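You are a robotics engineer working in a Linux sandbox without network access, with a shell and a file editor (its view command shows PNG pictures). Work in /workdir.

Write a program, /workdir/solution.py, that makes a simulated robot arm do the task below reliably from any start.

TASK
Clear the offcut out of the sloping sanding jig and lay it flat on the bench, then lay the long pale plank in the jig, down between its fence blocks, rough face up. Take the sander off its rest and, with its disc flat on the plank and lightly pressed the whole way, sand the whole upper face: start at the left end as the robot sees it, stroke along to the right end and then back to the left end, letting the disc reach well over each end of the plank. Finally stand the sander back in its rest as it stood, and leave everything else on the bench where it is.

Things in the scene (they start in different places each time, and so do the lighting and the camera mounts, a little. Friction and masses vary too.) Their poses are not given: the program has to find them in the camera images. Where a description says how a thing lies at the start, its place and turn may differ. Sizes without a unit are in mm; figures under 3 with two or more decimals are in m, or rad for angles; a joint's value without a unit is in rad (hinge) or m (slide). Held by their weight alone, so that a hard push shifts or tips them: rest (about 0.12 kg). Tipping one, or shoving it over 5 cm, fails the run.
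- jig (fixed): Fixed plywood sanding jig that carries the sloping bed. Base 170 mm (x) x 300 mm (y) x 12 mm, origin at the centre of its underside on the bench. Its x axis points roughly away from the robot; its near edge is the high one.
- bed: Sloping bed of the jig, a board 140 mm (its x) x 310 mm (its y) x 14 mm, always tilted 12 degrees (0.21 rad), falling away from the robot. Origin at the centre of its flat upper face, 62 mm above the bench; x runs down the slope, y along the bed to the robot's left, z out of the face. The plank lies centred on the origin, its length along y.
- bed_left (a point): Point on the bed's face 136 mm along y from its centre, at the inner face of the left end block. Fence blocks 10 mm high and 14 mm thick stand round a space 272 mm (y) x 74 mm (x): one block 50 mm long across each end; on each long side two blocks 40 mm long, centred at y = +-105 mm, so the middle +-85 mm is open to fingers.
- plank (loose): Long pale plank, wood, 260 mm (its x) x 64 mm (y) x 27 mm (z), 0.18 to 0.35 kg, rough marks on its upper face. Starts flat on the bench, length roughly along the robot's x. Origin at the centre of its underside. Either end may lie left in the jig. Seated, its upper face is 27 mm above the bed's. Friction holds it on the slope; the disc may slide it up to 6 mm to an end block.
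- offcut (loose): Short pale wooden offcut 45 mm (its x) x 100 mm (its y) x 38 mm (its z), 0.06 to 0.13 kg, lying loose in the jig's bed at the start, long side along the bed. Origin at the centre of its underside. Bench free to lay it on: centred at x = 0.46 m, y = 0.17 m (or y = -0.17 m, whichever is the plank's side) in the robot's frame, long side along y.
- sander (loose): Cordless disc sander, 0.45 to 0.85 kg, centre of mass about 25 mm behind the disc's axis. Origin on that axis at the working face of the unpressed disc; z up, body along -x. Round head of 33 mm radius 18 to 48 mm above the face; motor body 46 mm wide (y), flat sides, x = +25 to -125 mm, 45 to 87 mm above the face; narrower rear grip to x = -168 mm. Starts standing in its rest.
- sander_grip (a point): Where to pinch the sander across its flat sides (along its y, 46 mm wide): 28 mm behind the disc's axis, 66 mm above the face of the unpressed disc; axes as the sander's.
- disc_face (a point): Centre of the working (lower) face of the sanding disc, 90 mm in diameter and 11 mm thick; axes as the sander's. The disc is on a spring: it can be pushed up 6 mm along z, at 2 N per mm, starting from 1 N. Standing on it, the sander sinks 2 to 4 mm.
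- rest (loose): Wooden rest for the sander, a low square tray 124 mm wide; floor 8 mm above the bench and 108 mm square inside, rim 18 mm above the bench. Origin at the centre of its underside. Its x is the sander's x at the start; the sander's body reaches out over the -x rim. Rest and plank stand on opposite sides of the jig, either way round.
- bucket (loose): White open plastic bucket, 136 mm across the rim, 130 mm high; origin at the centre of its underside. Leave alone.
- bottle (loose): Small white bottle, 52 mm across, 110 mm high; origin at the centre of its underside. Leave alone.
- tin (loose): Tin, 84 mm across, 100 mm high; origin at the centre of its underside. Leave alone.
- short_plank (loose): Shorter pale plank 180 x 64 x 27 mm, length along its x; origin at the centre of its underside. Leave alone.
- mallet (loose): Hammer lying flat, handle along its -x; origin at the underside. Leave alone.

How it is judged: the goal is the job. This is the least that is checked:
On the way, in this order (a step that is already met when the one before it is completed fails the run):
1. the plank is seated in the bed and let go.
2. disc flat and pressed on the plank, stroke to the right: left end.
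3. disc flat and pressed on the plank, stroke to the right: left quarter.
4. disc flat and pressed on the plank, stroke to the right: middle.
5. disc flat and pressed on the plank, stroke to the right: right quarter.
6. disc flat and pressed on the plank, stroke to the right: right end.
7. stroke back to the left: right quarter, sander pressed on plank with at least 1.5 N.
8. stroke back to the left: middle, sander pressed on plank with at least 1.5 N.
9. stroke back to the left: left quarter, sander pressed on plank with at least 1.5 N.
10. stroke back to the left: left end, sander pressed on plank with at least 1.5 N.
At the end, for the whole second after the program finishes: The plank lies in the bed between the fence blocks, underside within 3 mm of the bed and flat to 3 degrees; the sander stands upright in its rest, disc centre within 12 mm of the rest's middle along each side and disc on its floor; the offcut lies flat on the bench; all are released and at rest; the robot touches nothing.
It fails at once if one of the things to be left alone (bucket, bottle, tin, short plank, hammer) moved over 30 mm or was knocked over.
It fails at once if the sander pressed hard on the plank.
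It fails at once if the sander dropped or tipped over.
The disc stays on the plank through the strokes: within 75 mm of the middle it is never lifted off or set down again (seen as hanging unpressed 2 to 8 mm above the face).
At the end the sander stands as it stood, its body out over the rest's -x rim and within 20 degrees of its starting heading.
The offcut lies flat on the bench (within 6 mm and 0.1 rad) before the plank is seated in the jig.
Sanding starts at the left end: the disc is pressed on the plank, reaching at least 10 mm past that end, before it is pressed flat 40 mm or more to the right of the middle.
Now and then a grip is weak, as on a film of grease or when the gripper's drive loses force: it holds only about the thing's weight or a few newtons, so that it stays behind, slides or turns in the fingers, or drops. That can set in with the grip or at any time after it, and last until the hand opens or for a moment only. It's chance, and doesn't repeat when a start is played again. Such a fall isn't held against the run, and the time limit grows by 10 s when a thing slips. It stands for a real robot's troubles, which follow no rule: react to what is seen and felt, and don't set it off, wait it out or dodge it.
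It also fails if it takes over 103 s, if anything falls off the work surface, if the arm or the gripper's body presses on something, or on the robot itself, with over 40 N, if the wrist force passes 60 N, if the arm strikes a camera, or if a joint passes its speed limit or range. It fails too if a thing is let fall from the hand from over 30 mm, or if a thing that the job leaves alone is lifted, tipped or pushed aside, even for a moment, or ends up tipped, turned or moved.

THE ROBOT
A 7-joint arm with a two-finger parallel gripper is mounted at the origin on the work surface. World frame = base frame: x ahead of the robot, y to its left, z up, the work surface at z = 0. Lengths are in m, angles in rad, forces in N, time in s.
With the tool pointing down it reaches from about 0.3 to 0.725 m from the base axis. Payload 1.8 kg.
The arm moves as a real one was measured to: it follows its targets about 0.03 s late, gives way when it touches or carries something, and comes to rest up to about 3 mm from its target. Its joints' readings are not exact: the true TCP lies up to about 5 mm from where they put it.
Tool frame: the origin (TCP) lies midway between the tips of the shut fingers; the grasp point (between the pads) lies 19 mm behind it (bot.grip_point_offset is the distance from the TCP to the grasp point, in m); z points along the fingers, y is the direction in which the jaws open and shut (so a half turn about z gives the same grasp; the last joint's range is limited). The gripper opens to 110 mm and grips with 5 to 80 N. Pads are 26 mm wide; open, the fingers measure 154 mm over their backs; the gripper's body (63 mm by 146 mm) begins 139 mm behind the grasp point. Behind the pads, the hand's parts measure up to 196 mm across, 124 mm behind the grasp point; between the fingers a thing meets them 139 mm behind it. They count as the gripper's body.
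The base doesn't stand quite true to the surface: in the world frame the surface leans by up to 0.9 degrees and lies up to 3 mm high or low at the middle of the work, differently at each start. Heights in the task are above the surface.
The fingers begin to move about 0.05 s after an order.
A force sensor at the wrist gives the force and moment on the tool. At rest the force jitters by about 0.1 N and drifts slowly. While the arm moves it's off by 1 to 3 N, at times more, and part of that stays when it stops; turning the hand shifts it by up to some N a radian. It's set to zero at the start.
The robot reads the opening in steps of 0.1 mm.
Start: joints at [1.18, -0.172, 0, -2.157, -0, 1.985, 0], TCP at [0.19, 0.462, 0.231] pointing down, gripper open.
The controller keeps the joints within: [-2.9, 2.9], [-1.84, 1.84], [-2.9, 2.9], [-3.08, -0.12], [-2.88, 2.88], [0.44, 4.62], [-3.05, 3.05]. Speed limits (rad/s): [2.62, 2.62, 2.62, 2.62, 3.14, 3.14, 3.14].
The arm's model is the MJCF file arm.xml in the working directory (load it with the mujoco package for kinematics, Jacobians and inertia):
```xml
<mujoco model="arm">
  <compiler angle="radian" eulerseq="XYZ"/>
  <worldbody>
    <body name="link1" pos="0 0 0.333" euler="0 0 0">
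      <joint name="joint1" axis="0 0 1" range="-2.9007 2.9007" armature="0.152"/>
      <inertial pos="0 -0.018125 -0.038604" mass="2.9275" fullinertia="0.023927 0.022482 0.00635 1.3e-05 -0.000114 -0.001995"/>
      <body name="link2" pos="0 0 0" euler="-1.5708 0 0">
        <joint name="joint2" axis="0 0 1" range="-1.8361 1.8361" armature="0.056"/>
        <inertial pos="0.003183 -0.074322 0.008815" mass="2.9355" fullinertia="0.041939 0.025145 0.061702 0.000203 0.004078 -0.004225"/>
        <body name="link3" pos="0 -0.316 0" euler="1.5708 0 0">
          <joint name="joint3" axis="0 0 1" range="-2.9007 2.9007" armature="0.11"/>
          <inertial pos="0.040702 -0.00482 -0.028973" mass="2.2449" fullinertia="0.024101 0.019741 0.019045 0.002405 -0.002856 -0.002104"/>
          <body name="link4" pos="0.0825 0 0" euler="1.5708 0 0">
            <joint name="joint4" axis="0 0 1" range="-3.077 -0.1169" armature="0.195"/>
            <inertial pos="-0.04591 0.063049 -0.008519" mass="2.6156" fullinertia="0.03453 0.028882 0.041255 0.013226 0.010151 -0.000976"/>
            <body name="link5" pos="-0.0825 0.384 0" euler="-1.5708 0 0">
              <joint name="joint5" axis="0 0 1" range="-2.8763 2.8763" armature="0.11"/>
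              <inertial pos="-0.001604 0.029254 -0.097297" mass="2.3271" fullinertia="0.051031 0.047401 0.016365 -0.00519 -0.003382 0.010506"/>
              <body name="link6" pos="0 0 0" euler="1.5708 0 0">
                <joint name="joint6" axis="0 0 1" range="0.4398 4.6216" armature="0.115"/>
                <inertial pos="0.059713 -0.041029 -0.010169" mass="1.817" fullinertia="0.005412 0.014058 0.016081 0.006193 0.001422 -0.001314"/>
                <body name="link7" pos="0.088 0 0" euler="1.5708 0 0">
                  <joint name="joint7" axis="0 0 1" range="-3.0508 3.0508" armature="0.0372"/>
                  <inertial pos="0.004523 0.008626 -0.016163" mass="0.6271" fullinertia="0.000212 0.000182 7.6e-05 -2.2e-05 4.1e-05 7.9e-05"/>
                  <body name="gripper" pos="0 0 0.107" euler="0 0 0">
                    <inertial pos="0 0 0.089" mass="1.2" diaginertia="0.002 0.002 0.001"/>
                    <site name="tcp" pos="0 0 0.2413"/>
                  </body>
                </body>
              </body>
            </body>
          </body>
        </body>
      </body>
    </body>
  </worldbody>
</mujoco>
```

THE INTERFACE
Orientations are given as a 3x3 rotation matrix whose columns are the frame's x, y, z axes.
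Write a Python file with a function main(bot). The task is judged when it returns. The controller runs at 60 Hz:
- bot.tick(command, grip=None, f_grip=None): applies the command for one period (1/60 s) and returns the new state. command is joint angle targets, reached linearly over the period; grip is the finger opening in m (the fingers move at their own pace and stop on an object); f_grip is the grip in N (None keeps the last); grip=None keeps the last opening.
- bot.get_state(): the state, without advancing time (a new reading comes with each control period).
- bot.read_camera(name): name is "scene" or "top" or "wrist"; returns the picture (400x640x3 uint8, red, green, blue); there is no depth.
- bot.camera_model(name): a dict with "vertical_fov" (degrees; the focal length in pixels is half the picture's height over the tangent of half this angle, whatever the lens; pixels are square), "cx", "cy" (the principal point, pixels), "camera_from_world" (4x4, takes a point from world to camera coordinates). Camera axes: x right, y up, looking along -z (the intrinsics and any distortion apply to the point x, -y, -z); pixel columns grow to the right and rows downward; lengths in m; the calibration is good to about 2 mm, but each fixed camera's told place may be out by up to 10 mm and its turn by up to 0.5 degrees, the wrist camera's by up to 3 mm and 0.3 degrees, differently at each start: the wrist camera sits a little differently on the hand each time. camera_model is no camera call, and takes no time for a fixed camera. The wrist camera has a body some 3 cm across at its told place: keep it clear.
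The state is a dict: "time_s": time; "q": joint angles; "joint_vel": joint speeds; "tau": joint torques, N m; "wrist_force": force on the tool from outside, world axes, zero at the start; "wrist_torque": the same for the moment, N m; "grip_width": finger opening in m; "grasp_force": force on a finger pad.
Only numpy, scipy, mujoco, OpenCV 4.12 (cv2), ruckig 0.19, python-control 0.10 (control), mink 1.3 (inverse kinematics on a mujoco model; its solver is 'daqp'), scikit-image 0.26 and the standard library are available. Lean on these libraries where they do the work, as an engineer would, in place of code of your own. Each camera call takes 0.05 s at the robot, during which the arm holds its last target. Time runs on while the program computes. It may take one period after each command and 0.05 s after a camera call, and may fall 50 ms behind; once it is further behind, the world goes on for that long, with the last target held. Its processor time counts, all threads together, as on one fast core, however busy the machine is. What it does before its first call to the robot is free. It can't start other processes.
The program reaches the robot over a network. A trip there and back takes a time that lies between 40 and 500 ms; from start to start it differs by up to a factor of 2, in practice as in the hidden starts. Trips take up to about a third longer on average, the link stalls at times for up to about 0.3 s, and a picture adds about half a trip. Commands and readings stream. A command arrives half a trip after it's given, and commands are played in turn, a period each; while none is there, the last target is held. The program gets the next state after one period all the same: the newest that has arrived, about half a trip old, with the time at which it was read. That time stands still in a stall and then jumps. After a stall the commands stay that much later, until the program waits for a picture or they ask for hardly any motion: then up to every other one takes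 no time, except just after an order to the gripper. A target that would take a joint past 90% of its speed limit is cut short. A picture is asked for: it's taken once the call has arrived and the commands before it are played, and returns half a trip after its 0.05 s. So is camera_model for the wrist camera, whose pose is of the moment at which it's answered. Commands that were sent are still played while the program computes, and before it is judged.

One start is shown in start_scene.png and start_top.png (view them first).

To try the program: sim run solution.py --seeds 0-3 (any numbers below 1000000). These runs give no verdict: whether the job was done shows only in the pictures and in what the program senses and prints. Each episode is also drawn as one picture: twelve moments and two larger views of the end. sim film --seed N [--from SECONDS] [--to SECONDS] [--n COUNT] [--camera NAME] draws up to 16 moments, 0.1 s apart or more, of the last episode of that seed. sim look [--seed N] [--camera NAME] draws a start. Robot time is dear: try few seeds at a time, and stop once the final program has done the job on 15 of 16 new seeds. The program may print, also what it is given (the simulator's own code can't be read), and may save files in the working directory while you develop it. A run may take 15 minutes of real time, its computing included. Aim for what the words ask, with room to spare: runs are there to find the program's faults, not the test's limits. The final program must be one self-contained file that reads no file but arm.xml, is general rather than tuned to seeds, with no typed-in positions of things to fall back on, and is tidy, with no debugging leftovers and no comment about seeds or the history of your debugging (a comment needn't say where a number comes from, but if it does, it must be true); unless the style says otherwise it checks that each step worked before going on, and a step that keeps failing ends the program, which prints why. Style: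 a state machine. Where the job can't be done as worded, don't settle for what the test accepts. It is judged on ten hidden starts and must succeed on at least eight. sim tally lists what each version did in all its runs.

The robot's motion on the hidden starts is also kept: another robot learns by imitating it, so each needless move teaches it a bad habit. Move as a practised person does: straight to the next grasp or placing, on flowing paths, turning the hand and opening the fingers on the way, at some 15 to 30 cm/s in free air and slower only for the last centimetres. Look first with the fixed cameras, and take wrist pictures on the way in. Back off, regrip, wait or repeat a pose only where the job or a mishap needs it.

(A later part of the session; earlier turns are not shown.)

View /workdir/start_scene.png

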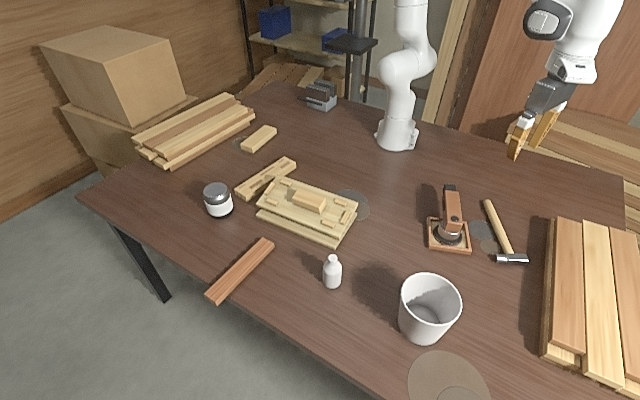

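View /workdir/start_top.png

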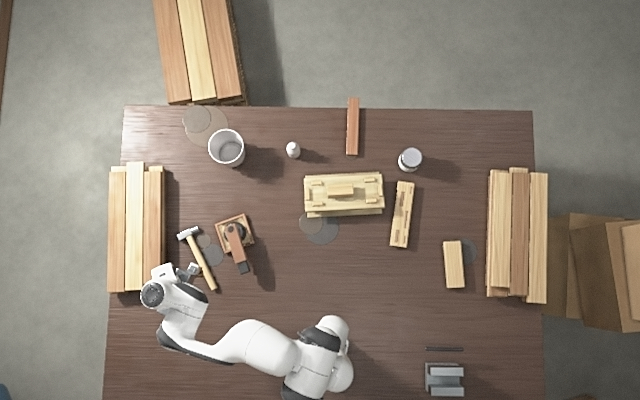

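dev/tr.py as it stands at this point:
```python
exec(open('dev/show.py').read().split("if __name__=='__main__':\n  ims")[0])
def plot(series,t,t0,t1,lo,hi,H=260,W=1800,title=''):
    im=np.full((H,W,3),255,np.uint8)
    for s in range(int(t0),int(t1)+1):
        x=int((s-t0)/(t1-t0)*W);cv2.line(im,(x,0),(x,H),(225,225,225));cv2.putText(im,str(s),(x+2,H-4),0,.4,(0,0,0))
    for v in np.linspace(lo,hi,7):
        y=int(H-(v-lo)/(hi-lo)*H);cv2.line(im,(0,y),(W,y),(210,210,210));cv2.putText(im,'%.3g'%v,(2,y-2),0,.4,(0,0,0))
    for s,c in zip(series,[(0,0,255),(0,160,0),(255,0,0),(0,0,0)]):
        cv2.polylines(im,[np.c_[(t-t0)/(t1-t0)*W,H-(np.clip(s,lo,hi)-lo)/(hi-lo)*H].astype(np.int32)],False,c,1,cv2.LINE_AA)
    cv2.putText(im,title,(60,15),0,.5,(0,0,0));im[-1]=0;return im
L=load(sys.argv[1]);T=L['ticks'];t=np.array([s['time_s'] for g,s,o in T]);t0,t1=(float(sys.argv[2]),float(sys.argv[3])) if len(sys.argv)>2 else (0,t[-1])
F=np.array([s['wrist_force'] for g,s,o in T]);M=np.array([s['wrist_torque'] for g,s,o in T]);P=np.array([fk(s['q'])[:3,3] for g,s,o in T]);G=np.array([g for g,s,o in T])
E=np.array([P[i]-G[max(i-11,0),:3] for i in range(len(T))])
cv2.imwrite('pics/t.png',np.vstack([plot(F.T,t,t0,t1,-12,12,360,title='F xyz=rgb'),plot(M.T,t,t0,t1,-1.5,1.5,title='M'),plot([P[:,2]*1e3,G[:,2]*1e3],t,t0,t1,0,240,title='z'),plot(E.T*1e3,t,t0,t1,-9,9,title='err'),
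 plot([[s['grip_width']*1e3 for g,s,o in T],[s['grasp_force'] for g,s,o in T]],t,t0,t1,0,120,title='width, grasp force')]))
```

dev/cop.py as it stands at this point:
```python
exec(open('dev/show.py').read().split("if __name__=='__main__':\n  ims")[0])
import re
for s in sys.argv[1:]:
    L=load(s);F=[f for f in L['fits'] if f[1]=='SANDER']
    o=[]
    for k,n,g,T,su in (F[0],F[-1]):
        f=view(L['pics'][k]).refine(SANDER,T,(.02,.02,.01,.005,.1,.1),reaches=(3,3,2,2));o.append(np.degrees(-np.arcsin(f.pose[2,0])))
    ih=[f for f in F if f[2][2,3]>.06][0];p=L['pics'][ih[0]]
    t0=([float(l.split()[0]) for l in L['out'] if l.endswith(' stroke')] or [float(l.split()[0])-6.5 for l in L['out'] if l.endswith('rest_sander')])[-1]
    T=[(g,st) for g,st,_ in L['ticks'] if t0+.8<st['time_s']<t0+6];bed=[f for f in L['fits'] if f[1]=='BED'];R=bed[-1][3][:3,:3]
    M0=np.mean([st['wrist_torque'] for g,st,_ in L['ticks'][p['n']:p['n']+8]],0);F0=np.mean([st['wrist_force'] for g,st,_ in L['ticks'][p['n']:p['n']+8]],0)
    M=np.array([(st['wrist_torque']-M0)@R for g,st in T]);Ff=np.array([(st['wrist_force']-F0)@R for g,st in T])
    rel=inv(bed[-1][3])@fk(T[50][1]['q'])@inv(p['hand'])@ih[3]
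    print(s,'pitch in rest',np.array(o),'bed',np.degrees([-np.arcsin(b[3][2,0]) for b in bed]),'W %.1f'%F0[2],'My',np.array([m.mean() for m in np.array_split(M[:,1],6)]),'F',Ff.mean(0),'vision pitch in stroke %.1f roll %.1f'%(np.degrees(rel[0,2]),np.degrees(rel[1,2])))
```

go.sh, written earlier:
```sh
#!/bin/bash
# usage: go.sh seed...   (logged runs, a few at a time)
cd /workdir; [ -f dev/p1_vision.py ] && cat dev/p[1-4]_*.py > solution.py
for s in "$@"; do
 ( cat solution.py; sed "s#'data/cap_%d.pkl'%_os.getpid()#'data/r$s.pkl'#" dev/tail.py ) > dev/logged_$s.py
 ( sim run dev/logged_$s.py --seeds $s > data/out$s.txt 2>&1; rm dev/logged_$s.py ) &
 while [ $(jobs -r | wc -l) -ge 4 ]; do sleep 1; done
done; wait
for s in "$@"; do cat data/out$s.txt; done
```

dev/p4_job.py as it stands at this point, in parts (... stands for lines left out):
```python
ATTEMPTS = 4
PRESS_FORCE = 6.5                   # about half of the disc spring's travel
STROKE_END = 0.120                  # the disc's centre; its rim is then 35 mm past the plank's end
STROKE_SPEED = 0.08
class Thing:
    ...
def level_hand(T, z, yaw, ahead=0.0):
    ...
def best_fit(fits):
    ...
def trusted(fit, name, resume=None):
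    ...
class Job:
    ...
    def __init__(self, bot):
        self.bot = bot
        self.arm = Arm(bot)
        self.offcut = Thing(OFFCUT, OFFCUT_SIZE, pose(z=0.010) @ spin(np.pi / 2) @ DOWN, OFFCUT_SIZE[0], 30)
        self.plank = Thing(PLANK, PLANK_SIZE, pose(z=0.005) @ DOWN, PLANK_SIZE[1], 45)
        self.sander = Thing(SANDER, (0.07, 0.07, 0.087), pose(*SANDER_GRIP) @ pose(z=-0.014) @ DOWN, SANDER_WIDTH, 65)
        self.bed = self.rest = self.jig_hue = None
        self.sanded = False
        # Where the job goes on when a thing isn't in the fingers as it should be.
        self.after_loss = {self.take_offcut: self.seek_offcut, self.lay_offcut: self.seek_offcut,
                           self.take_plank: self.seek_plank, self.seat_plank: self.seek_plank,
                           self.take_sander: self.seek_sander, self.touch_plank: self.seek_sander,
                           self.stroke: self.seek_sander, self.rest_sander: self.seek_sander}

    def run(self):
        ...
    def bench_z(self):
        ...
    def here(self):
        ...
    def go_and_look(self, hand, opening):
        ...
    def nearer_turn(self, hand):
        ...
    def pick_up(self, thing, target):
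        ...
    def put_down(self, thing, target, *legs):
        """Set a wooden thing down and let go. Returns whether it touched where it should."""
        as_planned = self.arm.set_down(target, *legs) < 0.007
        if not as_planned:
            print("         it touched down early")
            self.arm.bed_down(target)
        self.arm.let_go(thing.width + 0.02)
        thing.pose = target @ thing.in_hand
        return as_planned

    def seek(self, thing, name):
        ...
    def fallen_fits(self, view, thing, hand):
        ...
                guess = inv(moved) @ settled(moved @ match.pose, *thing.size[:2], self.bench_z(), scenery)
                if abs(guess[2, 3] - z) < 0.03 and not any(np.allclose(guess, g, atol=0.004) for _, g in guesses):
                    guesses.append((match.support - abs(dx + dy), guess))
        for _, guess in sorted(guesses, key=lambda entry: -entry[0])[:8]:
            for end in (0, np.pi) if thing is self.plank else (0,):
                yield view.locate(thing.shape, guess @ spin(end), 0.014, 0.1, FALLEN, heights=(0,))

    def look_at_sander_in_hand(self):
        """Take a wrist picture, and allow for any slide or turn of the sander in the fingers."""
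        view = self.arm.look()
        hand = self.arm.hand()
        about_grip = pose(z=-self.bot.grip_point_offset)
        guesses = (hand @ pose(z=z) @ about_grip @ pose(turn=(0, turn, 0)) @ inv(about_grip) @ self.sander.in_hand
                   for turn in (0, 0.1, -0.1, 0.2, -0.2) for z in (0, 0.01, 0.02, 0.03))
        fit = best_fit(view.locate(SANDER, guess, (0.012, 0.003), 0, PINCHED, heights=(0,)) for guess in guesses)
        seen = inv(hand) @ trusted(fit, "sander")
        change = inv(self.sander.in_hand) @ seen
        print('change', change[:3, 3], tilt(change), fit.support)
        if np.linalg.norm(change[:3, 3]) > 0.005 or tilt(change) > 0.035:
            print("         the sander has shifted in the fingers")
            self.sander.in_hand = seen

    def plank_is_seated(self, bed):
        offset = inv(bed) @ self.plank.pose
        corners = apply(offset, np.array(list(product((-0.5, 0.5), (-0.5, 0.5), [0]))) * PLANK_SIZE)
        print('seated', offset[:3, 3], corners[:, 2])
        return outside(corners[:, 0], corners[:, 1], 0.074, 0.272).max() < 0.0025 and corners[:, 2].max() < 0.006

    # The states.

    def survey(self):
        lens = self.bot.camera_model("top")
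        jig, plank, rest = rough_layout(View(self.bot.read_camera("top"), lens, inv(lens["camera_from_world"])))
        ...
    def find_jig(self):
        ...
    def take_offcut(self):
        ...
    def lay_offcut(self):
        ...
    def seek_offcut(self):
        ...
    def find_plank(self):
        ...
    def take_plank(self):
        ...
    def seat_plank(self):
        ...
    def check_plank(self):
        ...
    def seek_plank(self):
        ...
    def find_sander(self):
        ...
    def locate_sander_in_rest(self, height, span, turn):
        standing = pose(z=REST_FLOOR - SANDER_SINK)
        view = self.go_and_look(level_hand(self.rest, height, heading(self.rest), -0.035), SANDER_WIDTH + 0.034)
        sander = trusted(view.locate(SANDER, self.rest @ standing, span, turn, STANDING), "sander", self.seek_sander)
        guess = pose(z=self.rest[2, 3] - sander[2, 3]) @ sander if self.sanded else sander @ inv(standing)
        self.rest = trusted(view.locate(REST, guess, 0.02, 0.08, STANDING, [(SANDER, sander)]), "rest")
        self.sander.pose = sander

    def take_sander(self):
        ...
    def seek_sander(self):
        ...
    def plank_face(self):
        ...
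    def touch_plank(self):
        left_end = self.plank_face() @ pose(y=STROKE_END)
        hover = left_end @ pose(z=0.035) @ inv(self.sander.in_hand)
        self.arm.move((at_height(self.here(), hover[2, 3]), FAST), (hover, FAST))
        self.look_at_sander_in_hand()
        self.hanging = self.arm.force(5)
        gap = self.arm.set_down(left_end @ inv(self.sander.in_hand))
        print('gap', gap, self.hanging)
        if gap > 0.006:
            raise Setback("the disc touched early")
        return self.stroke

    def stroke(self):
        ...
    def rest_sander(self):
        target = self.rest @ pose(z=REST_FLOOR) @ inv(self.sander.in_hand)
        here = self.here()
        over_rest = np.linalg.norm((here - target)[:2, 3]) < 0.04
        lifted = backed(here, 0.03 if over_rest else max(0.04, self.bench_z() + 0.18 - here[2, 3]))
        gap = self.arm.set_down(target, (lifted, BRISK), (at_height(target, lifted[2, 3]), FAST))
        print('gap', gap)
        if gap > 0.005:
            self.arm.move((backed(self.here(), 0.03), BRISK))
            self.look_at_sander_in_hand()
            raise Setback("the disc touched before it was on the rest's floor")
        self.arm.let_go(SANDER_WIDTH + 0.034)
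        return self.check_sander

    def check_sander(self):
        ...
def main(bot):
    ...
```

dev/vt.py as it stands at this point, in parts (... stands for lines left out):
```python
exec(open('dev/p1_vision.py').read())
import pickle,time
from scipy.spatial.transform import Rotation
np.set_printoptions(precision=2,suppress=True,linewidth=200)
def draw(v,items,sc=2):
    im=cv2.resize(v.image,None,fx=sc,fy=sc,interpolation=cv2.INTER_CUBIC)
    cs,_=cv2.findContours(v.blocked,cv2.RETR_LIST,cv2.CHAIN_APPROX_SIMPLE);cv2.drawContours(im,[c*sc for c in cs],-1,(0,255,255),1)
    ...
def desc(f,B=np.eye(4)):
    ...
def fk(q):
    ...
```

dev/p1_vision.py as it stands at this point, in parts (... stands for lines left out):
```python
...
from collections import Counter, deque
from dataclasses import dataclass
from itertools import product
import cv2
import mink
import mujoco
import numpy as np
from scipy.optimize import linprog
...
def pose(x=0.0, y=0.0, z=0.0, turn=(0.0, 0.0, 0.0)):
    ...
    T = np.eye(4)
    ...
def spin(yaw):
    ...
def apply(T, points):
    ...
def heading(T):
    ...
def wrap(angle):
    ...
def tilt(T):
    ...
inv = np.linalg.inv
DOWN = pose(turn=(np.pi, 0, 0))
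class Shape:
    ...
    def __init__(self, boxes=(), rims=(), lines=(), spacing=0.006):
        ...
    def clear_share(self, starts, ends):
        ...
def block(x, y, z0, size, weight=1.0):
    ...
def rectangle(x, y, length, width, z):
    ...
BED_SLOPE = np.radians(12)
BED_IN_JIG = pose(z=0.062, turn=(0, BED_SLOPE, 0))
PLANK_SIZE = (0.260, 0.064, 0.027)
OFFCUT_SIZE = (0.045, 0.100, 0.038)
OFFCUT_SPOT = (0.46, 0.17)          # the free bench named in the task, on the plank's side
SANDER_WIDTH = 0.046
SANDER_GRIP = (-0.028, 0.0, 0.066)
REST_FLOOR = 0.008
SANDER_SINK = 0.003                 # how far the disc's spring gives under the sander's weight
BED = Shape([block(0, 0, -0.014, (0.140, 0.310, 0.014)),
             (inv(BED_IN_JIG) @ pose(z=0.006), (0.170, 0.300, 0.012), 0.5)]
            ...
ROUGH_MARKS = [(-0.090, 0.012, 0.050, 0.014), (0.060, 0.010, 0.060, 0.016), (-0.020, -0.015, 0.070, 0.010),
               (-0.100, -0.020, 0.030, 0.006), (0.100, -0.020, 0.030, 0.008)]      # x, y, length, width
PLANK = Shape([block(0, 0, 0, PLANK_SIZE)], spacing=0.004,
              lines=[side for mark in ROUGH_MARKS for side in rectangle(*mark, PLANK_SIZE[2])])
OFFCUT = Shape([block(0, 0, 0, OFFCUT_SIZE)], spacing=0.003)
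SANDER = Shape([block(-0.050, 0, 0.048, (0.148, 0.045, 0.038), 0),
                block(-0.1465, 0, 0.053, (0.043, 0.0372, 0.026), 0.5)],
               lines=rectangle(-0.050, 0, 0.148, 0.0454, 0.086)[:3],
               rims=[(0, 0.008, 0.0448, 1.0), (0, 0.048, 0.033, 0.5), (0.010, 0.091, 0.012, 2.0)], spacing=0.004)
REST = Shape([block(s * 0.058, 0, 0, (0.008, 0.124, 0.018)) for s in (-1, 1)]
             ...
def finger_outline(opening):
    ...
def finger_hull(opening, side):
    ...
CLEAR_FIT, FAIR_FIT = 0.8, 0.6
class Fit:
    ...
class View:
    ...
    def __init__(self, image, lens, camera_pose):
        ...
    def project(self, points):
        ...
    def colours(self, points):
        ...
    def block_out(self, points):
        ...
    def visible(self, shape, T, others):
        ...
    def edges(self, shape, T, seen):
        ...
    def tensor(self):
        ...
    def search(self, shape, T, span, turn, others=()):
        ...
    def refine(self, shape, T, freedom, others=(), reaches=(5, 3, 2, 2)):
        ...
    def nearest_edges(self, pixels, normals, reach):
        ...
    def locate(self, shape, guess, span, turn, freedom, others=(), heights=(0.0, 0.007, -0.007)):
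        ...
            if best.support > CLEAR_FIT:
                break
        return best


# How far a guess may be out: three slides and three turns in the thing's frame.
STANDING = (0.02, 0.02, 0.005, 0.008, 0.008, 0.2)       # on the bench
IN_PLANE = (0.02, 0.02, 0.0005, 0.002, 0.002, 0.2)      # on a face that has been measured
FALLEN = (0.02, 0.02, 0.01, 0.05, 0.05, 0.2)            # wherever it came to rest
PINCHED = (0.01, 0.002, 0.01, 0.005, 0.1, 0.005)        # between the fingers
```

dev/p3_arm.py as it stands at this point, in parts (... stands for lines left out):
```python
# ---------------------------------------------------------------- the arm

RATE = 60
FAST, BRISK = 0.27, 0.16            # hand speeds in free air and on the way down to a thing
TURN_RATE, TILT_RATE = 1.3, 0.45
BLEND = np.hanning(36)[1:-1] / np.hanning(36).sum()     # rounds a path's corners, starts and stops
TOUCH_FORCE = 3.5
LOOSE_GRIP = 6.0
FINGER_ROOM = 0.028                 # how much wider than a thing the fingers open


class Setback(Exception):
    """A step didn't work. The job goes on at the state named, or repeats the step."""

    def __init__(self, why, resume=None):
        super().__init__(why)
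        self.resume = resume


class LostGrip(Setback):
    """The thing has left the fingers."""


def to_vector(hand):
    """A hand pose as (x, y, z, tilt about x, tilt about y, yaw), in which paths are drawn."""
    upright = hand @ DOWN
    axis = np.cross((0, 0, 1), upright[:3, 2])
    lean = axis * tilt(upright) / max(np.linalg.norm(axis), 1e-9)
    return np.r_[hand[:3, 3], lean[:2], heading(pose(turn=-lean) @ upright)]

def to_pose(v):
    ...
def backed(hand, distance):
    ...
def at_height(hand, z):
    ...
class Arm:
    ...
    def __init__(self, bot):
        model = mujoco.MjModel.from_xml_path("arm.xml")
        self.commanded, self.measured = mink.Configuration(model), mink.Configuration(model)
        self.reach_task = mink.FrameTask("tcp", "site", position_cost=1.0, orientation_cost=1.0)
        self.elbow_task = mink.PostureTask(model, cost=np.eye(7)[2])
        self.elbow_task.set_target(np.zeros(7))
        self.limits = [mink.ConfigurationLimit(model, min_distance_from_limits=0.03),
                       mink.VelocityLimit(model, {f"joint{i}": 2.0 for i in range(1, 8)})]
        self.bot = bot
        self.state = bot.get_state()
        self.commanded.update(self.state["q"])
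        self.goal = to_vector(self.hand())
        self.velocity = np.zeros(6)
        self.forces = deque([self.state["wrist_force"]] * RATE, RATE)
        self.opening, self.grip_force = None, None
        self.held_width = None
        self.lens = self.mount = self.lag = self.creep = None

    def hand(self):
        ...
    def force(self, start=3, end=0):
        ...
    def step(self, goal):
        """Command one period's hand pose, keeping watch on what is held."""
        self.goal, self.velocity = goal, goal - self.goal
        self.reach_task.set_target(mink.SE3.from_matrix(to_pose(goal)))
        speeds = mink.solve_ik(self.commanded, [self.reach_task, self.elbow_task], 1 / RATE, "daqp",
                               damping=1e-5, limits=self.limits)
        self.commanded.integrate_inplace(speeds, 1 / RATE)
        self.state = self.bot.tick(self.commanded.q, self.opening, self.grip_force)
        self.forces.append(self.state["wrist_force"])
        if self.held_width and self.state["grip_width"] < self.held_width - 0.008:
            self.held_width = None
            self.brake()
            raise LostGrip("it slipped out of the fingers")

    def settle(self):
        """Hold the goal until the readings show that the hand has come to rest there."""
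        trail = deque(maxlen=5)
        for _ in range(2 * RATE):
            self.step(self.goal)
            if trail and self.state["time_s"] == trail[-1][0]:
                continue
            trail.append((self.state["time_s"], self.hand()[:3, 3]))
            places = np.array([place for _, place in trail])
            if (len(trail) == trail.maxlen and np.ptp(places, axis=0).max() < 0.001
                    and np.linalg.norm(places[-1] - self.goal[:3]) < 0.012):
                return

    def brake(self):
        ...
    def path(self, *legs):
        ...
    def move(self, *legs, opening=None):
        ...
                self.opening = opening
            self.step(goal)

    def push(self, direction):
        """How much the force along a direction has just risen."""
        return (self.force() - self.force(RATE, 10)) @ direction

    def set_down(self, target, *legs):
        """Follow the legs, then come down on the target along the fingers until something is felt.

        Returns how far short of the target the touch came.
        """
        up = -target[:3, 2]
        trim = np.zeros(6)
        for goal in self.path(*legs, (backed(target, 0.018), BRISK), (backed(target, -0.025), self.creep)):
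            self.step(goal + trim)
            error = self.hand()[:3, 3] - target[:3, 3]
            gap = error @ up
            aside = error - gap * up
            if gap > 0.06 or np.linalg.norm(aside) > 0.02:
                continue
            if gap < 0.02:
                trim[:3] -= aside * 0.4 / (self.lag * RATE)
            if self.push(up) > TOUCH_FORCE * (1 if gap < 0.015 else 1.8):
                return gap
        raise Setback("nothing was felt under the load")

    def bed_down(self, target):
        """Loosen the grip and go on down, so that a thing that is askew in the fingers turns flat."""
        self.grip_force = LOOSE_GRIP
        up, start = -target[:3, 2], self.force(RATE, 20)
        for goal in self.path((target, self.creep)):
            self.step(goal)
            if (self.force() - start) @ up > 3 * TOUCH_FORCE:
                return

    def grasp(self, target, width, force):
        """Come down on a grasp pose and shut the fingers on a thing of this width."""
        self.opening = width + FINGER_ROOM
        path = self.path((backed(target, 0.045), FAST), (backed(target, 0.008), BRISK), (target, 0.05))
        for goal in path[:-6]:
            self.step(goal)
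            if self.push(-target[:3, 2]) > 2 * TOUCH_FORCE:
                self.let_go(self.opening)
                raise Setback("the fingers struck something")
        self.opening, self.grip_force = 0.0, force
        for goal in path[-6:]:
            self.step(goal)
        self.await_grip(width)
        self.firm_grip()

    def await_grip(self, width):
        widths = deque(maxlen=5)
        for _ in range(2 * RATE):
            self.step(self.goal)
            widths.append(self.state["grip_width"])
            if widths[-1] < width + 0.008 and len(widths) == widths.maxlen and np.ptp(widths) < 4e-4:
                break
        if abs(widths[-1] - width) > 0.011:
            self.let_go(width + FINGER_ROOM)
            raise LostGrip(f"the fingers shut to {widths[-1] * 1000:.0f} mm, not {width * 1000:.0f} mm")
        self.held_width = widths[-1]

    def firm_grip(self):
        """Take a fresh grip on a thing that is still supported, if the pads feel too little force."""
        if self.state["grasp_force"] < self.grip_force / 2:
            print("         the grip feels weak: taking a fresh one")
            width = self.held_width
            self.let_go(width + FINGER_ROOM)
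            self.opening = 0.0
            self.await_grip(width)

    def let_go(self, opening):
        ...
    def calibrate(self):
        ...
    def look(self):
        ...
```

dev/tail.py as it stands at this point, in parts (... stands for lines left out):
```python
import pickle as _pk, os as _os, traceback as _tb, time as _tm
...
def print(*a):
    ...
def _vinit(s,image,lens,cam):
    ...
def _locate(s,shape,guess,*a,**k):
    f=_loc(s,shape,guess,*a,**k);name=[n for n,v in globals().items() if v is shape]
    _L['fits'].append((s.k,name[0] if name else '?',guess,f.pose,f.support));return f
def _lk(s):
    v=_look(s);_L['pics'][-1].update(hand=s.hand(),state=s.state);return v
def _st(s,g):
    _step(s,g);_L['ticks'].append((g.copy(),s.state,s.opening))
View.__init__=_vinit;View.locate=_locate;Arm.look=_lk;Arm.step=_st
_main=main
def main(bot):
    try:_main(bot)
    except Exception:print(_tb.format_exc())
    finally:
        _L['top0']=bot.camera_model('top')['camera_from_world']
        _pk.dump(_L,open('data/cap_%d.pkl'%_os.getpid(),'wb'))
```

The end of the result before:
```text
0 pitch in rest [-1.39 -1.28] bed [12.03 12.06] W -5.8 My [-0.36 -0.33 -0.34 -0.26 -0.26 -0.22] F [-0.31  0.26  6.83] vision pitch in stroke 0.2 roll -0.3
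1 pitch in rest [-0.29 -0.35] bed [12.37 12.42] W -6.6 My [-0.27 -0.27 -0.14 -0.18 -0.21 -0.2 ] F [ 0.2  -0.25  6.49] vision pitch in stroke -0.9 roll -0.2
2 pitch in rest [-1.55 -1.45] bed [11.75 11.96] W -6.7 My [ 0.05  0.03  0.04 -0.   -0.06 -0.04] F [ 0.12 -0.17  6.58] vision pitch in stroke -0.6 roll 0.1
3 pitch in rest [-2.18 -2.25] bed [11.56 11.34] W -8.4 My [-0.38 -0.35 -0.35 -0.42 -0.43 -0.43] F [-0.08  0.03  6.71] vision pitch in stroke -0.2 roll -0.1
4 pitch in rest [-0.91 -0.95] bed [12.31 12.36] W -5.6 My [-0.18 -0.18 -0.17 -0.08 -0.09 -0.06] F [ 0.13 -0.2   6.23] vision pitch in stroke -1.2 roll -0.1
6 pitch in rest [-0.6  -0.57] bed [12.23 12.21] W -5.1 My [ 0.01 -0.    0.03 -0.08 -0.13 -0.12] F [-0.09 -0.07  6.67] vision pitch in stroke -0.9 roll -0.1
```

```bash
cd /workdir; python - <<'E'
s=open('dev/p4_job.py').read()
a=s.index('    def look_at_sander_in_hand');b=s.index('    def plank_is_seated')
s=s[:a]+'''    def look_at_sander_in_hand(self):
        """Measure in a wrist picture how the sander sits in the fingers."""
        view = self.arm.look()
        hand = self.arm.hand()
        pads = pose(z=-self.bot.grip_point_offset)

        def best_of(slides, turns):
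            guesses = (hand @ pads @ pose(z=z, turn=(0, turn, 0)) @ inv(pads) @ self.sander.in_hand
                       for z, turn in product(slides, turns))
            return max((view.locate(SANDER, guess, (0.012, 0.003), 0, PINCHED, heights=(0,)) for guess in guesses),
                       key=lambda fit: fit.support)

        fit = best_of((0,), (0, 0.04, -0.04))
        if fit.support < 0.78:
            fit = best_of(np.arange(-0.008, 0.035, 0.008), np.arange(-0.28, 0.29, 0.04))
        seen = inv(hand) @ trusted(fit, "sander")
        change = inv(self.sander.in_hand) @ seen
        print('change', change[:3, 3], change[0, 2], fit.support)
        self.sander.in_hand = seen

'''+s[b:]
s=s.replace("self.hanging = self.arm.force(5)",'self.hanging = self.arm.state["wrist_force"]').replace("self.jig_hue = None","self.jig_hue = self.hanging = None")
s=s.replace("self.rest @ standing, span, turn, STANDING)","self.rest @ standing, span, turn, ROCKING)")
open('dev/p4_job.py','w').write(s)
s=open('dev/p1_vision.py').read()
s=s.replace("IN_PLANE =","ROCKING = (0.02, 0.02, 0.005, 0.008, 0.03, 0.2)         # the sander, which leans back on its disc\nIN_PLANE =")
open('dev/p1_vision.py','w').write(s)
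E
cat > dev/brief.sh <<'E'
grep -v -e drawn -e '^1 run' -e printed | sed -E 's/  peaks .*limit\)//' | awk '/^ +[0-9.]+ s  /{printf " %s@%s",$3,$1;next} /^seed/{printf "\n%s",$0;next} {sub(/^ +/,"");printf " «%s»",$0}'; echo
E
dev/go.sh 5 7 8 9 10 11 12 13 | bash dev/brief.sh
```

```text

seed 5: ran (39.8 s, 0.05 s of it while the program computed) «: {'wrist_N': 10.87, 'joint_speed': 0.53}» survey@0.0 find_jig@0.6 take_offcut@3.8 lay_offcut@5.5 find_plank@8.8 take_plank@11.1 seat_plank@12.6 check_plank@16.2 «seated [-0.0007 -0.001  -0.0017] [-0.0011 -0.0014 -0.002  -0.0023]» find_sander@17.8 take_sander@20.1 touch_plank@21.6 «change [-0.0004  0.0004 -0.0013] -0.013407787299920289 0.8484848484848485» «gap -0.0011300077588543367 [ 1.3395 -0.0972 -7.6863]» stroke@26.1 «pressed with 5.7 to 7.3 N» rest_sander@32.6 «gap -0.002042163588124398» check_sander@37.0 «[ 0.0016 -0.0006  0.0031]» done@38.4
seed 7: ran (39.83 s, 0.11 s of it while the program computed) «: {'wrist_N': 13.29, 'joint_speed': 0.56}» survey@0.0 find_jig@0.4 take_offcut@3.5 lay_offcut@5.1 find_plank@8.2 take_plank@10.7 seat_plank@12.4 check_plank@16.2 «seated [ 0.0004 -0.0029 -0.0025] [-0.0006 -0.0009 -0.0041 -0.0045]» find_sander@17.9 take_sander@20.1 touch_plank@21.6 «change [-0.0002  0.0005 -0.0024] -0.0070892085274404755 0.8455598455598455» «gap -0.0036564089197969937 [-0.1352 -0.0917 -5.3552]» stroke@26.3 «pressed with 5.3 to 7.1 N» rest_sander@32.8 «gap -0.005372941184552788» check_sander@37.2 «[0.0005 0.0001 0.0039]» done@38.4
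seed 8: ran (37.75 s, 0.16 s of it while the program computed) «: {'wrist_N': 11.71, 'joint_speed': 0.56}» survey@0.0 find_jig@0.5 take_offcut@3.8 lay_offcut@5.6 find_plank@8.7 take_plank@11.5 seat_plank@13.1 check_plank@16.8 «seated [-0.      0.0002 -0.0008] [-0.0016 -0.0014 -0.0003 -0.0001]» find_sander@18.4 take_sander@20.3 touch_plank@21.8 «change [ 0.0004  0.0002 -0.002 ] -0.006757881982147174 0.9076923076923077» «gap -0.0032092505008493016 [-0.2888  0.108  -7.5851]» stroke@25.3 «pressed with 5.5 to 7.1 N» rest_sander@31.9 «gap -0.004984346572388096» check_sander@35.1 «[0.001  0.0005 0.0037]» done@36.4
seed 9: ran (39.28 s, 0.13 s of it while the program computed) «: {'wrist_N': 9.99, 'joint_speed': 0.44}» survey@0.0 find_jig@0.7 take_offcut@3.9 lay_offcut@5.7 find_plank@8.8 take_plank@11.2 seat_plank@13.0 check_plank@16.5 «seated [ 0.0005 -0.0004 -0.0016] [-0.0014 -0.001  -0.0022 -0.0018]» find_sander@18.1 take_sander@20.5 touch_plank@22.2 «change [ 0.0002  0.     -0.0013] -0.008259334817404075 0.8988326848249028» «gap -0.00393033112793524 [-0.4272 -0.6671 -6.1689]» stroke@26.2 «pressed with 5.0 to 7.7 N» rest_sander@32.7 «gap -0.005116447746409597» check_sander@36.4 «[0.0011 0.0009 0.0033]» done@37.8
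seed 10: ran (38.68 s, 0.05 s of it while the program computed) «: {'wrist_N': 18.53, 'joint_speed': 0.55}» survey@0.0 find_jig@0.6 take_offcut@3.8 lay_offcut@5.8 find_plank@9.3 take_plank@11.7 seat_plank@13.4 check_plank@16.8 «seated [-0.0009 -0.0002 -0.0008] [-0.0018 -0.0011 -0.0006  0.0002]» find_sander@18.4 take_sander@20.5 touch_plank@22.0 «change [ 0.0003  0.0008 -0.0016] -0.0061885243348281235 0.8326848249027238» «gap -0.0037343381719759134 [ 0.1597  0.001  -7.0841]» stroke@25.8 «pressed with 5.4 to 7.2 N» rest_sander@32.3 «gap -0.0047946545882968875» check_sander@35.9 «[0.0009 0.0015 0.0032]» done@37.2
seed 11: ran (40.08 s, 0.06 s of it while the program computed) «: {'wrist_N': 15.73, 'joint_speed': 0.51}» survey@0.0 find_jig@0.4 take_offcut@3.6 lay_offcut@5.4 find_plank@9.0 take_plank@11.8 seat_plank@13.4 check_plank@17.1 «seated [ 0.0009  0.0007 -0.0004] [-0.0015 -0.0013  0.0006  0.0007]» find_sander@18.7 take_sander@21.3 touch_plank@22.9 «change [ 0.0012  0.     -0.0022] -0.005691789073916127 0.9063670411985019» «gap -0.0043226350376133725 [-0.0636  0.1264 -5.7336]» stroke@27.0 «pressed with 5.3 to 7.1 N» rest_sander@33.6 «gap -0.004677874722937663» check_sander@37.5 «[-0.0005  0.      0.004 ]» done@38.7
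seed 12: ran (38.78 s, 0.06 s of it while the program computed) «: {'wrist_N': 11.07, 'joint_speed': 0.51}» survey@0.0 find_jig@0.4 take_offcut@3.9 lay_offcut@5.5 find_plank@8.8 take_plank@11.3 seat_plank@12.9 check_plank@16.5 «seated [-0.0001  0.0009 -0.0015] [ 0.0006 -0.0024 -0.0007 -0.0037]» find_sander@17.9 take_sander@20.2 touch_plank@21.8 «change [ 0.0013  0.0003 -0.0023] -0.013526711831498225 0.8787878787878788» «gap -0.0034043768599546485 [-0.0745 -0.2763 -6.906 ]» stroke@25.6 «pressed with 4.5 to 7.4 N» rest_sander@32.1 «gap -0.005276664232167936» check_sander@36.0 «[0.0002 0.0018 0.0038]» done@37.4
seed 13: ran (43.32 s, 0.11 s of it while the program computed) «: {'wrist_N': 16.06, 'joint_speed': 0.59}» survey@0.0 find_jig@0.7 take_offcut@4.0 lay_offcut@5.7 find_plank@9.2 take_plank@12.0 «the grip feels weak: taking a fresh one» seat_plank@14.7 check_plank@18.7 «seated [ 0.0003 -0.0003 -0.001 ] [-0.0003 -0.0003 -0.0018 -0.0018]» find_sander@20.4 take_sander@23.1 touch_plank@24.8 «change [-0.0007  0.0004 -0.0021] -0.013139838370079263 0.8473282442748091» «gap -0.0038104303527338105 [ 0.6303  0.5287 -7.3182]» stroke@29.4 «pressed with 5.1 to 7.6 N» rest_sander@36.0 «gap -0.005797643226130298» check_sander@40.4 «[ 0.0015 -0.0005  0.003 ]» done@41.9
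```

```bash
cd /workdir; sim film --seed 13 --from 24 --to 42 --n 16; python dev/tr.py 13 10 28; python dev/cop.py 5 7 8 9 10 11 12 13; ls -t pics | head -3; cp pics/$(ls -t pics | grep film | head -1) pics/f.png
```

View /workdir/pics/f.png

View /workdir/pics/t.png

```text
picture: /workdir/pics/part_0_13.png
5 pitch in rest [-1.61 -1.85] bed [11.9  11.99] W -7.1 My [-0.38 -0.37 -0.35 -0.29 -0.29 -0.25] F [-0.2  -0.01  6.19] vision pitch in stroke -0.2 roll -0.2
7 pitch in rest [-1.81 -1.75] bed [11.62 11.69] W -5.2 My [-0.29 -0.29 -0.29 -0.25 -0.26 -0.24] F [-0.24  0.04  6.29] vision pitch in stroke -0.3 roll -0.1
8 pitch in rest [-1.   -0.94] bed [12.03 11.96] W -7.6 My [-0.3  -0.27 -0.27 -0.29 -0.29 -0.28] F [0.   0.24 6.4 ] vision pitch in stroke -0.2 roll -0.2
9 pitch in rest [-0.89 -0.95] bed [12.   12.02] W -6.2 My [-0.3  -0.27 -0.29 -0.36 -0.37 -0.35] F [0.01 0.15 6.57] vision pitch in stroke -0.5 roll -0.1
10 pitch in rest [-0.86 -0.78] bed [12.33 12.37] W -7.1 My [-0.3  -0.29 -0.3  -0.3  -0.31 -0.26] F [-0.12  0.16  6.53] vision pitch in stroke -0.2 roll -0.1
11 pitch in rest [-1.59 -1.54] bed [11.72 11.56] W -5.9 My [-0.14 -0.15 -0.12 -0.1  -0.13 -0.08] F [0.09 0.08 6.65] vision pitch in stroke -0.1 roll -0.1
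12 pitch in rest [-1.79 -1.85] bed [11.53 11.45] W -7.0 My [-0.37 -0.35 -0.36 -0.3  -0.27 -0.27] F [-0.2   0.05  6.59] vision pitch in stroke -0.2 roll -0.2
13 pitch in rest [-1.24 -1.18] bed [12.01 12.34] W -7.6 My [-0.32 -0.32 -0.3  -0.35 -0.35 -0.32] F [-0.16 -0.11  6.91] vision pitch in stroke -0.2 roll -0.2
t.png
part_0_13.png
film_37_13.png
```

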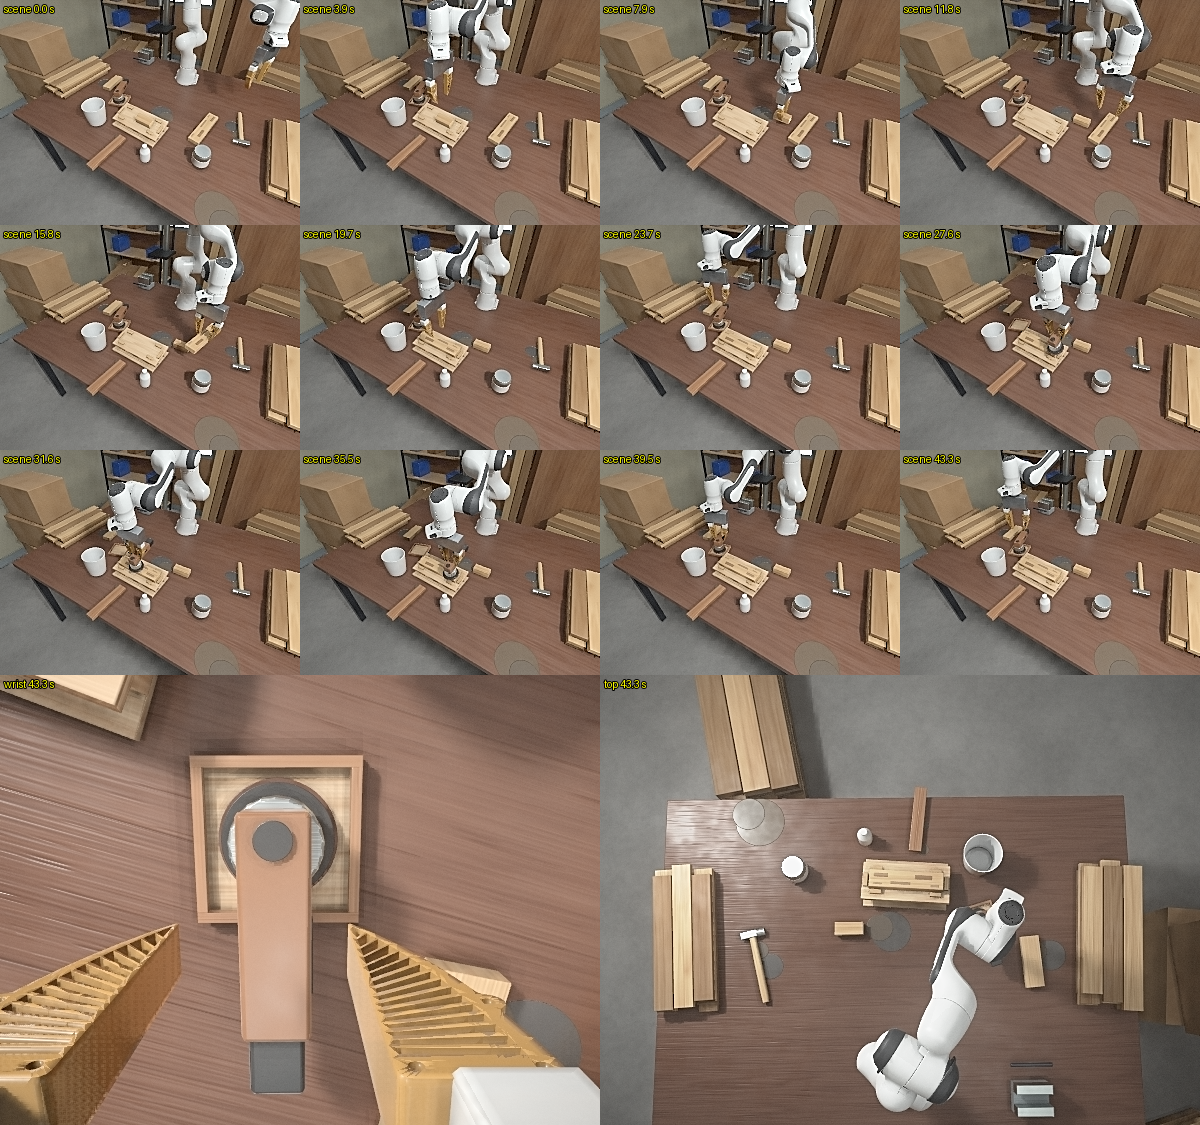

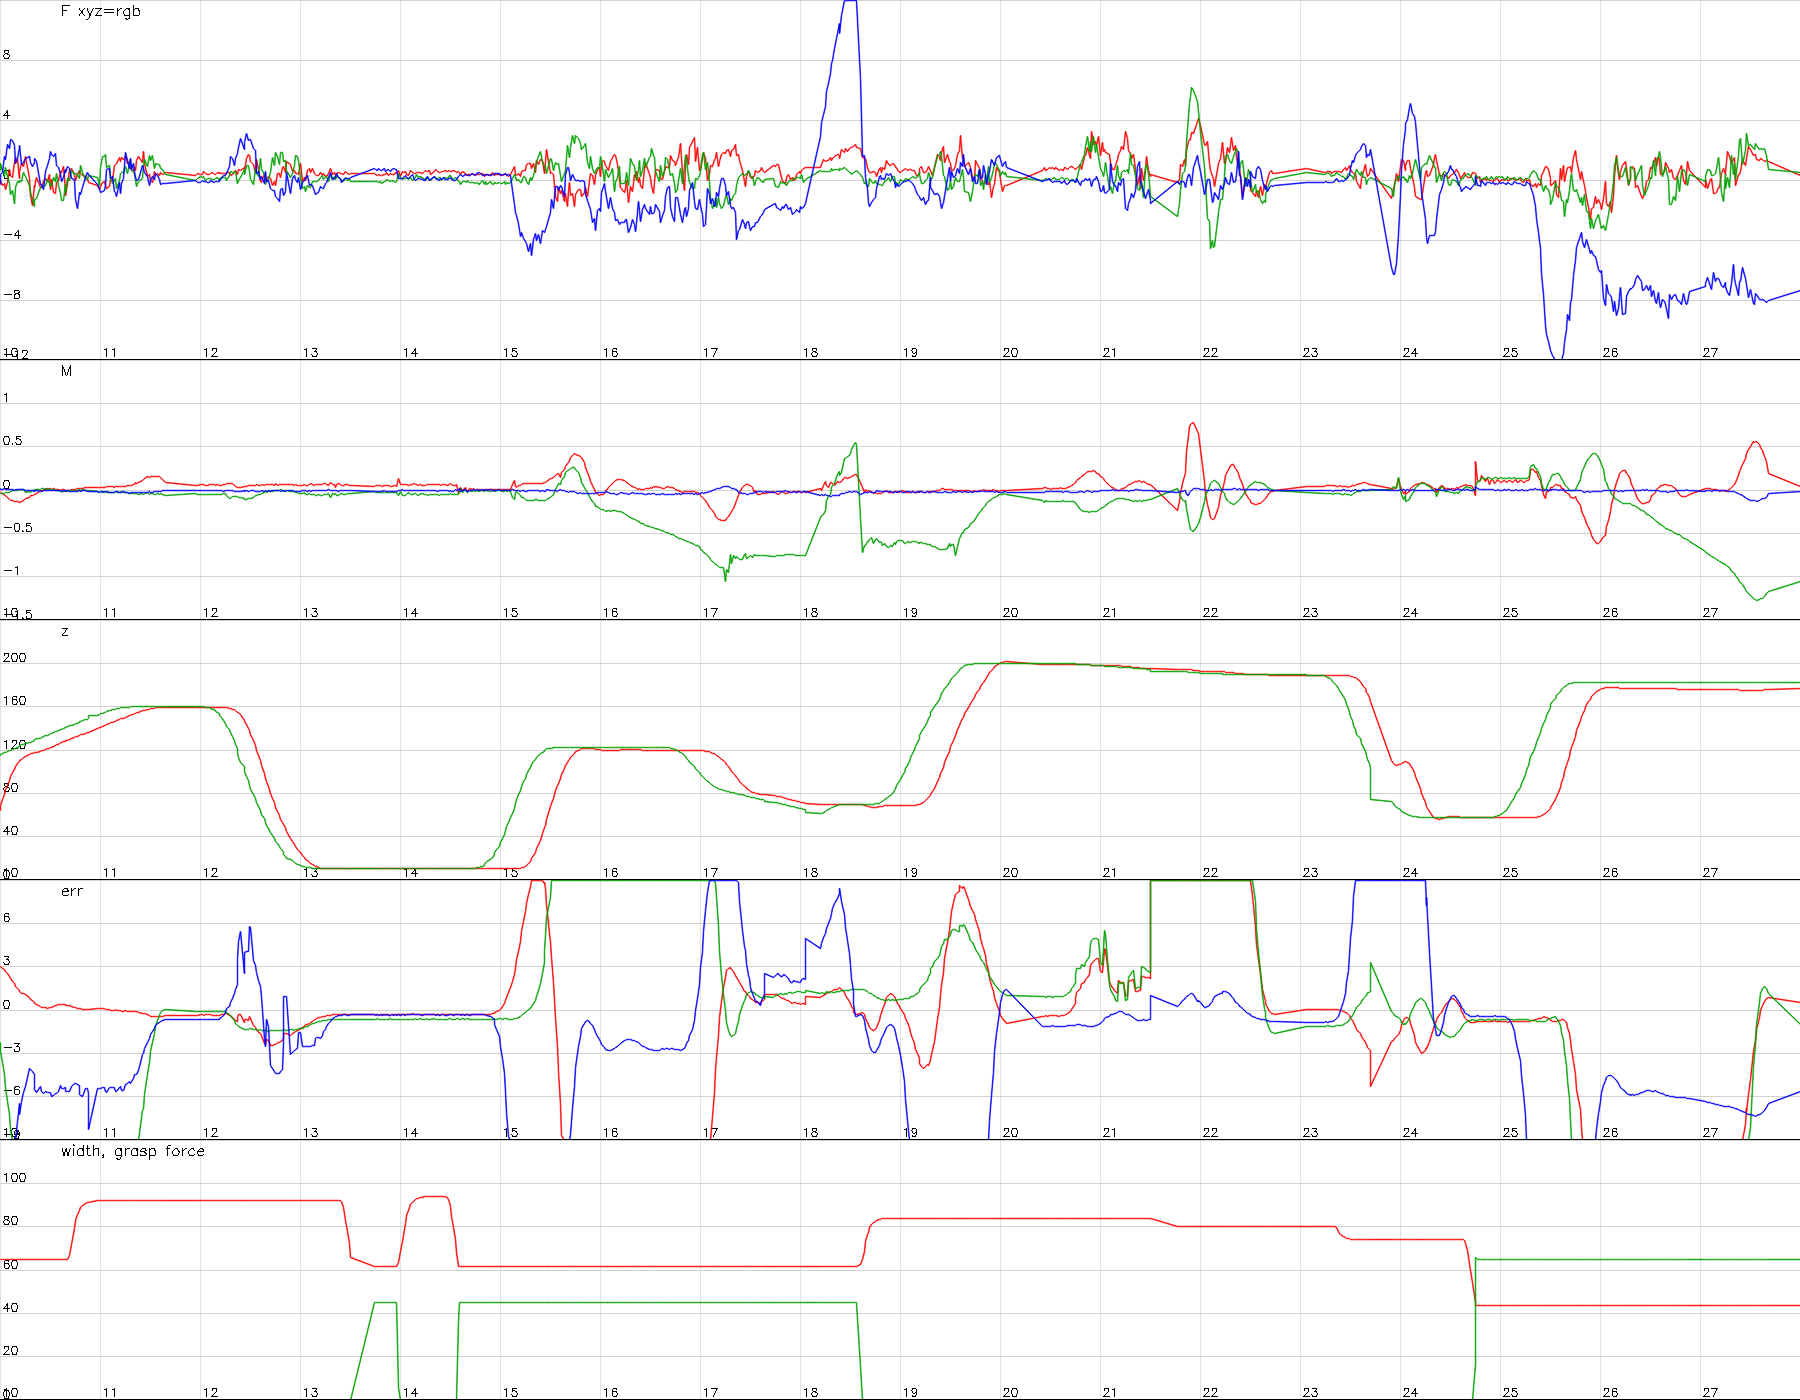

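```bash
cd /workdir; python - <<'E'
s=open('dev/p3_arm.py').read()
s=s.replace('''        self.state = self.bot.tick(self.commanded.q, self.opening, self.grip_force)
''','''        before = self.state["time_s"]
        self.state = self.bot.tick(self.commanded.q, self.opening, self.grip_force)
        self.stale = self.stale + 1 if self.state["time_s"] == before else 0
''').replace("        self.held_width = None\n        self.lens","        self.held_width = None\n        self.stale = 0                  # periods since the last new reading\n        self.lens")
a=s.index('    def settle(');b=s.index('    def brake')
s=s[:a]+'''    def hold_until(self, read, steady, count=5):
        """Hold the goal (2 s at most) until the last few new values of read() pass the test steady."""
        values = deque(maxlen=count)
        for _ in range(2 * RATE):
            self.step(self.goal)
            if not self.stale:
                values.append(read())
                if len(values) == count and steady(np.array(values)):
                    return

    def settle(self):
        """Hold the goal until the readings show that the hand has come to rest there."""
        self.hold_until(lambda: self.hand()[:3, 3] - self.goal[:3],
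                        lambda errors: np.ptp(errors, axis=0).max() < 0.001 and np.abs(errors).max() < 0.012)

'''+s[b:]
a=s.index('    def push(');b=s.index('    def grasp')
s=s[:a]+'''    def set_down(self, target, *legs):
        """Follow the legs, then come down on the target along the fingers until something is felt.

        Returns how far short of the target the touch came.
        """
        up = -target[:3, 2]
        trim = np.zeros(6)
        for goal in self.path(*legs, (backed(target, 0.018), BRISK), (backed(target, -0.025), self.creep)):
            self.step(goal + trim)
            error = self.hand()[:3, 3] - target[:3, 3]
            gap = error @ up
            aside = error - gap * up
            if gap > 0.06 or np.linalg.norm(aside) > 0.02:
                continue
            if gap < 0.018:
                trim[:3] -= aside * 0.4 / (self.lag * RATE)
                while 3 < self.stale < RATE:        # no feeling for the ground while the link stalls
                    self.step(self.goal)
            carried = self.force(RATE, 10)
            if (self.force() - carried) @ up > TOUCH_FORCE * (1 if gap < 0.015 else 2):
                if gap > EARLY_TOUCH:               # a jolt passes, a touch stays
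                    self.hold_until(self.force, lambda forces: True, count=15)
                if gap <= EARLY_TOUCH or (self.force(8) - carried) @ up > TOUCH_FORCE:
                    return gap
        raise Setback("nothing was felt under the load")

    def bed_down(self, target):
        """Loosen the grip and go on down, so that a thing that is askew in the fingers turns flat."""
        self.grip_force = LOOSE_GRIP
        up = -target[:3, 2]
        for goal in self.path((backed(target, -0.002), self.creep)):
            self.step(goal)
            if self.force() @ up > 20:
                return

'''+s[b:]
s=s.replace("if self.push(-target[:3, 2]) > 2 * TOUCH_FORCE:","if (self.force(5) - self.force(RATE, 10)) @ -target[:3, 2] > 3 * TOUCH_FORCE:")
a=s.index('    def await_grip');b=s.index('    def firm_grip')
s=s[:a]+'''    def await_grip(self, width):
        self.hold_until(lambda: self.state["grip_width"],
                        lambda widths: widths[-1] < width + 0.011 and np.ptp(widths) < 4e-4, count=4)
        shut = self.state["grip_width"]
        if abs(shut - width) > 0.011:
            self.let_go(width + FINGER_ROOM)
            raise Setback(f"the fingers shut to {shut * 1000:.0f} mm, not {width * 1000:.0f} mm")
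        self.held_width = shut

'''+s[b:]
s=s.replace('''class LostGrip(Setback):
    """The thing has left the fingers."""


''','').replace('raise LostGrip(','raise Setback(')
s=s.replace("LOOSE_GRIP = 6.0","EARLY_TOUCH = 0.005                 # a touch higher than this above the target isn't the one expected\nLOOSE_GRIP = 6.0")
open('dev/p3_arm.py','w').write(s)
s=open('dev/p4_job.py').read()
s=s.replace("*legs) < 0.007","*legs) <= EARLY_TOUCH").replace("gap > 0.006","gap > EARLY_TOUCH").replace("gap > 0.005","gap > EARLY_TOUCH").replace("corners[:, 2].max() < 0.006","corners[:, 2].max() < 0.004")
s=s.replace("        as_planned = self.arm.set_down(target, *legs) <= EARLY_TOUCH\n","        gap = self.arm.set_down(target, *legs)\n        print('gap', gap)\n        as_planned = gap <= EARLY_TOUCH\n")
open('dev/p4_job.py','w').write(s)
s=open('dev/tail.py').read()
s=s.replace("_main=main\n",'''_main=main
INJECT=[]
class _Proxy:
    # emulated faults: (state, delay s, kind, duration s)
    def __init__(s,b): s.b=b;s.n=0;s.cur=None;s.act=None;s.todo=list(INJECT)
    def __getattr__(s,k): return getattr(s.b,k)
    def tick(s,q,grip=None,f=None):
        cur=[l for l in _L['out'] if ' s  ' in l][-1]
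        if cur!=s.cur: s.cur=cur;s.n=0
        s.n+=1
        for j in s.todo:
            if cur.endswith(' '+j[0]) and s.n>=j[1]*60 and not s.act:
                s.act=[j[2],j[3]*60,s.b.get_state()['grip_width']];s.todo.remove(j);print('   INJECT',j);break
        if s.act:
            s.act[1]-=1
            if grip: s.act=None
            else:
                if s.act[0]=='drop': grip=s.act[2]+.008
                else: f=5
                if s.act[1]<=0: s.act=None
        return s.b.tick(q,grip,f)
''').replace("try:_main(bot)","try:_main(_Proxy(bot))")
open('dev/tail.py','w').write(s)
s=open('dev/go.sh').read()
s=s.replace('dev/tail.py )','dev/tail.py; cat dev/inj$s.py 2>/dev/null )')
open('dev/go.sh','w').write(s)
E
echo "INJECT=[('lay_offcut',0.05,'drop',.4),('seat_plank',0.05,'drop',.4),('touch_plank',0.05,'drop',.45),('rest_sander',0.02,'drop',.5)]" > dev/inj20.py
echo "INJECT=[('lay_offcut',1.1,'drop',.25),('seat_plank',1.2,'drop',.25)]" > dev/inj21.py
dev/go.sh 20 21 | bash dev/brief.sh
```

```text

seed 20: ran (26.81 s, 1.57 s of it while the program computed) «: {'wrist_N': 7.18, 'joint_speed': 0.49}» survey@0.0 find_jig@0.6 «the offcut isn't clear in the wrist picture» seek_offcut@3.7 «the offcut isn't clear in the wrist picture» seek_offcut@4.8 «the offcut isn't clear in the wrist picture» seek_offcut@6.0 «the offcut isn't clear in the wrist picture» seek_offcut@7.2 take_offcut@8.3 «the fingers shut to 0 mm, not 45 mm» seek_offcut@11.5 take_offcut@13.3 «the fingers shut to 0 mm, not 45 mm» seek_offcut@16.0 take_offcut@17.8 «the fingers shut to 0 mm, not 45 mm» seek_offcut@20.5 take_offcut@22.2 «the fingers shut to 0 mm, not 45 mm» «Stopped: take_offcut failed 4 times, the last time because the fingers shut to 0 mm, not 45 mm.»
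seed 21: ran (22.24 s, 1.29 s of it while the program computed) «: {'wrist_N': 13.17, 'joint_speed': 0.6}» survey@0.0 find_jig@0.6 take_offcut@3.6 lay_offcut@5.3 «INJECT ('lay_offcut', 1.1, 'drop', 0.25)» «it slipped out of the fingers» seek_offcut@7.2 find_plank@9.1 take_plank@11.6 seat_plank@13.2 «INJECT ('seat_plank', 1.2, 'drop', 0.25)» «it slipped out of the fingers» seek_plank@15.2 «the plank isn't clear in the wrist picture» seek_plank@16.7 «the plank isn't clear in the wrist picture» seek_plank@18.0 «the plank isn't clear in the wrist picture» seek_plank@19.4 «the plank isn't clear in the wrist picture» «Stopped: seek_plank failed 4 times, the last time because the plank isn't clear in the wrist picture.»
```

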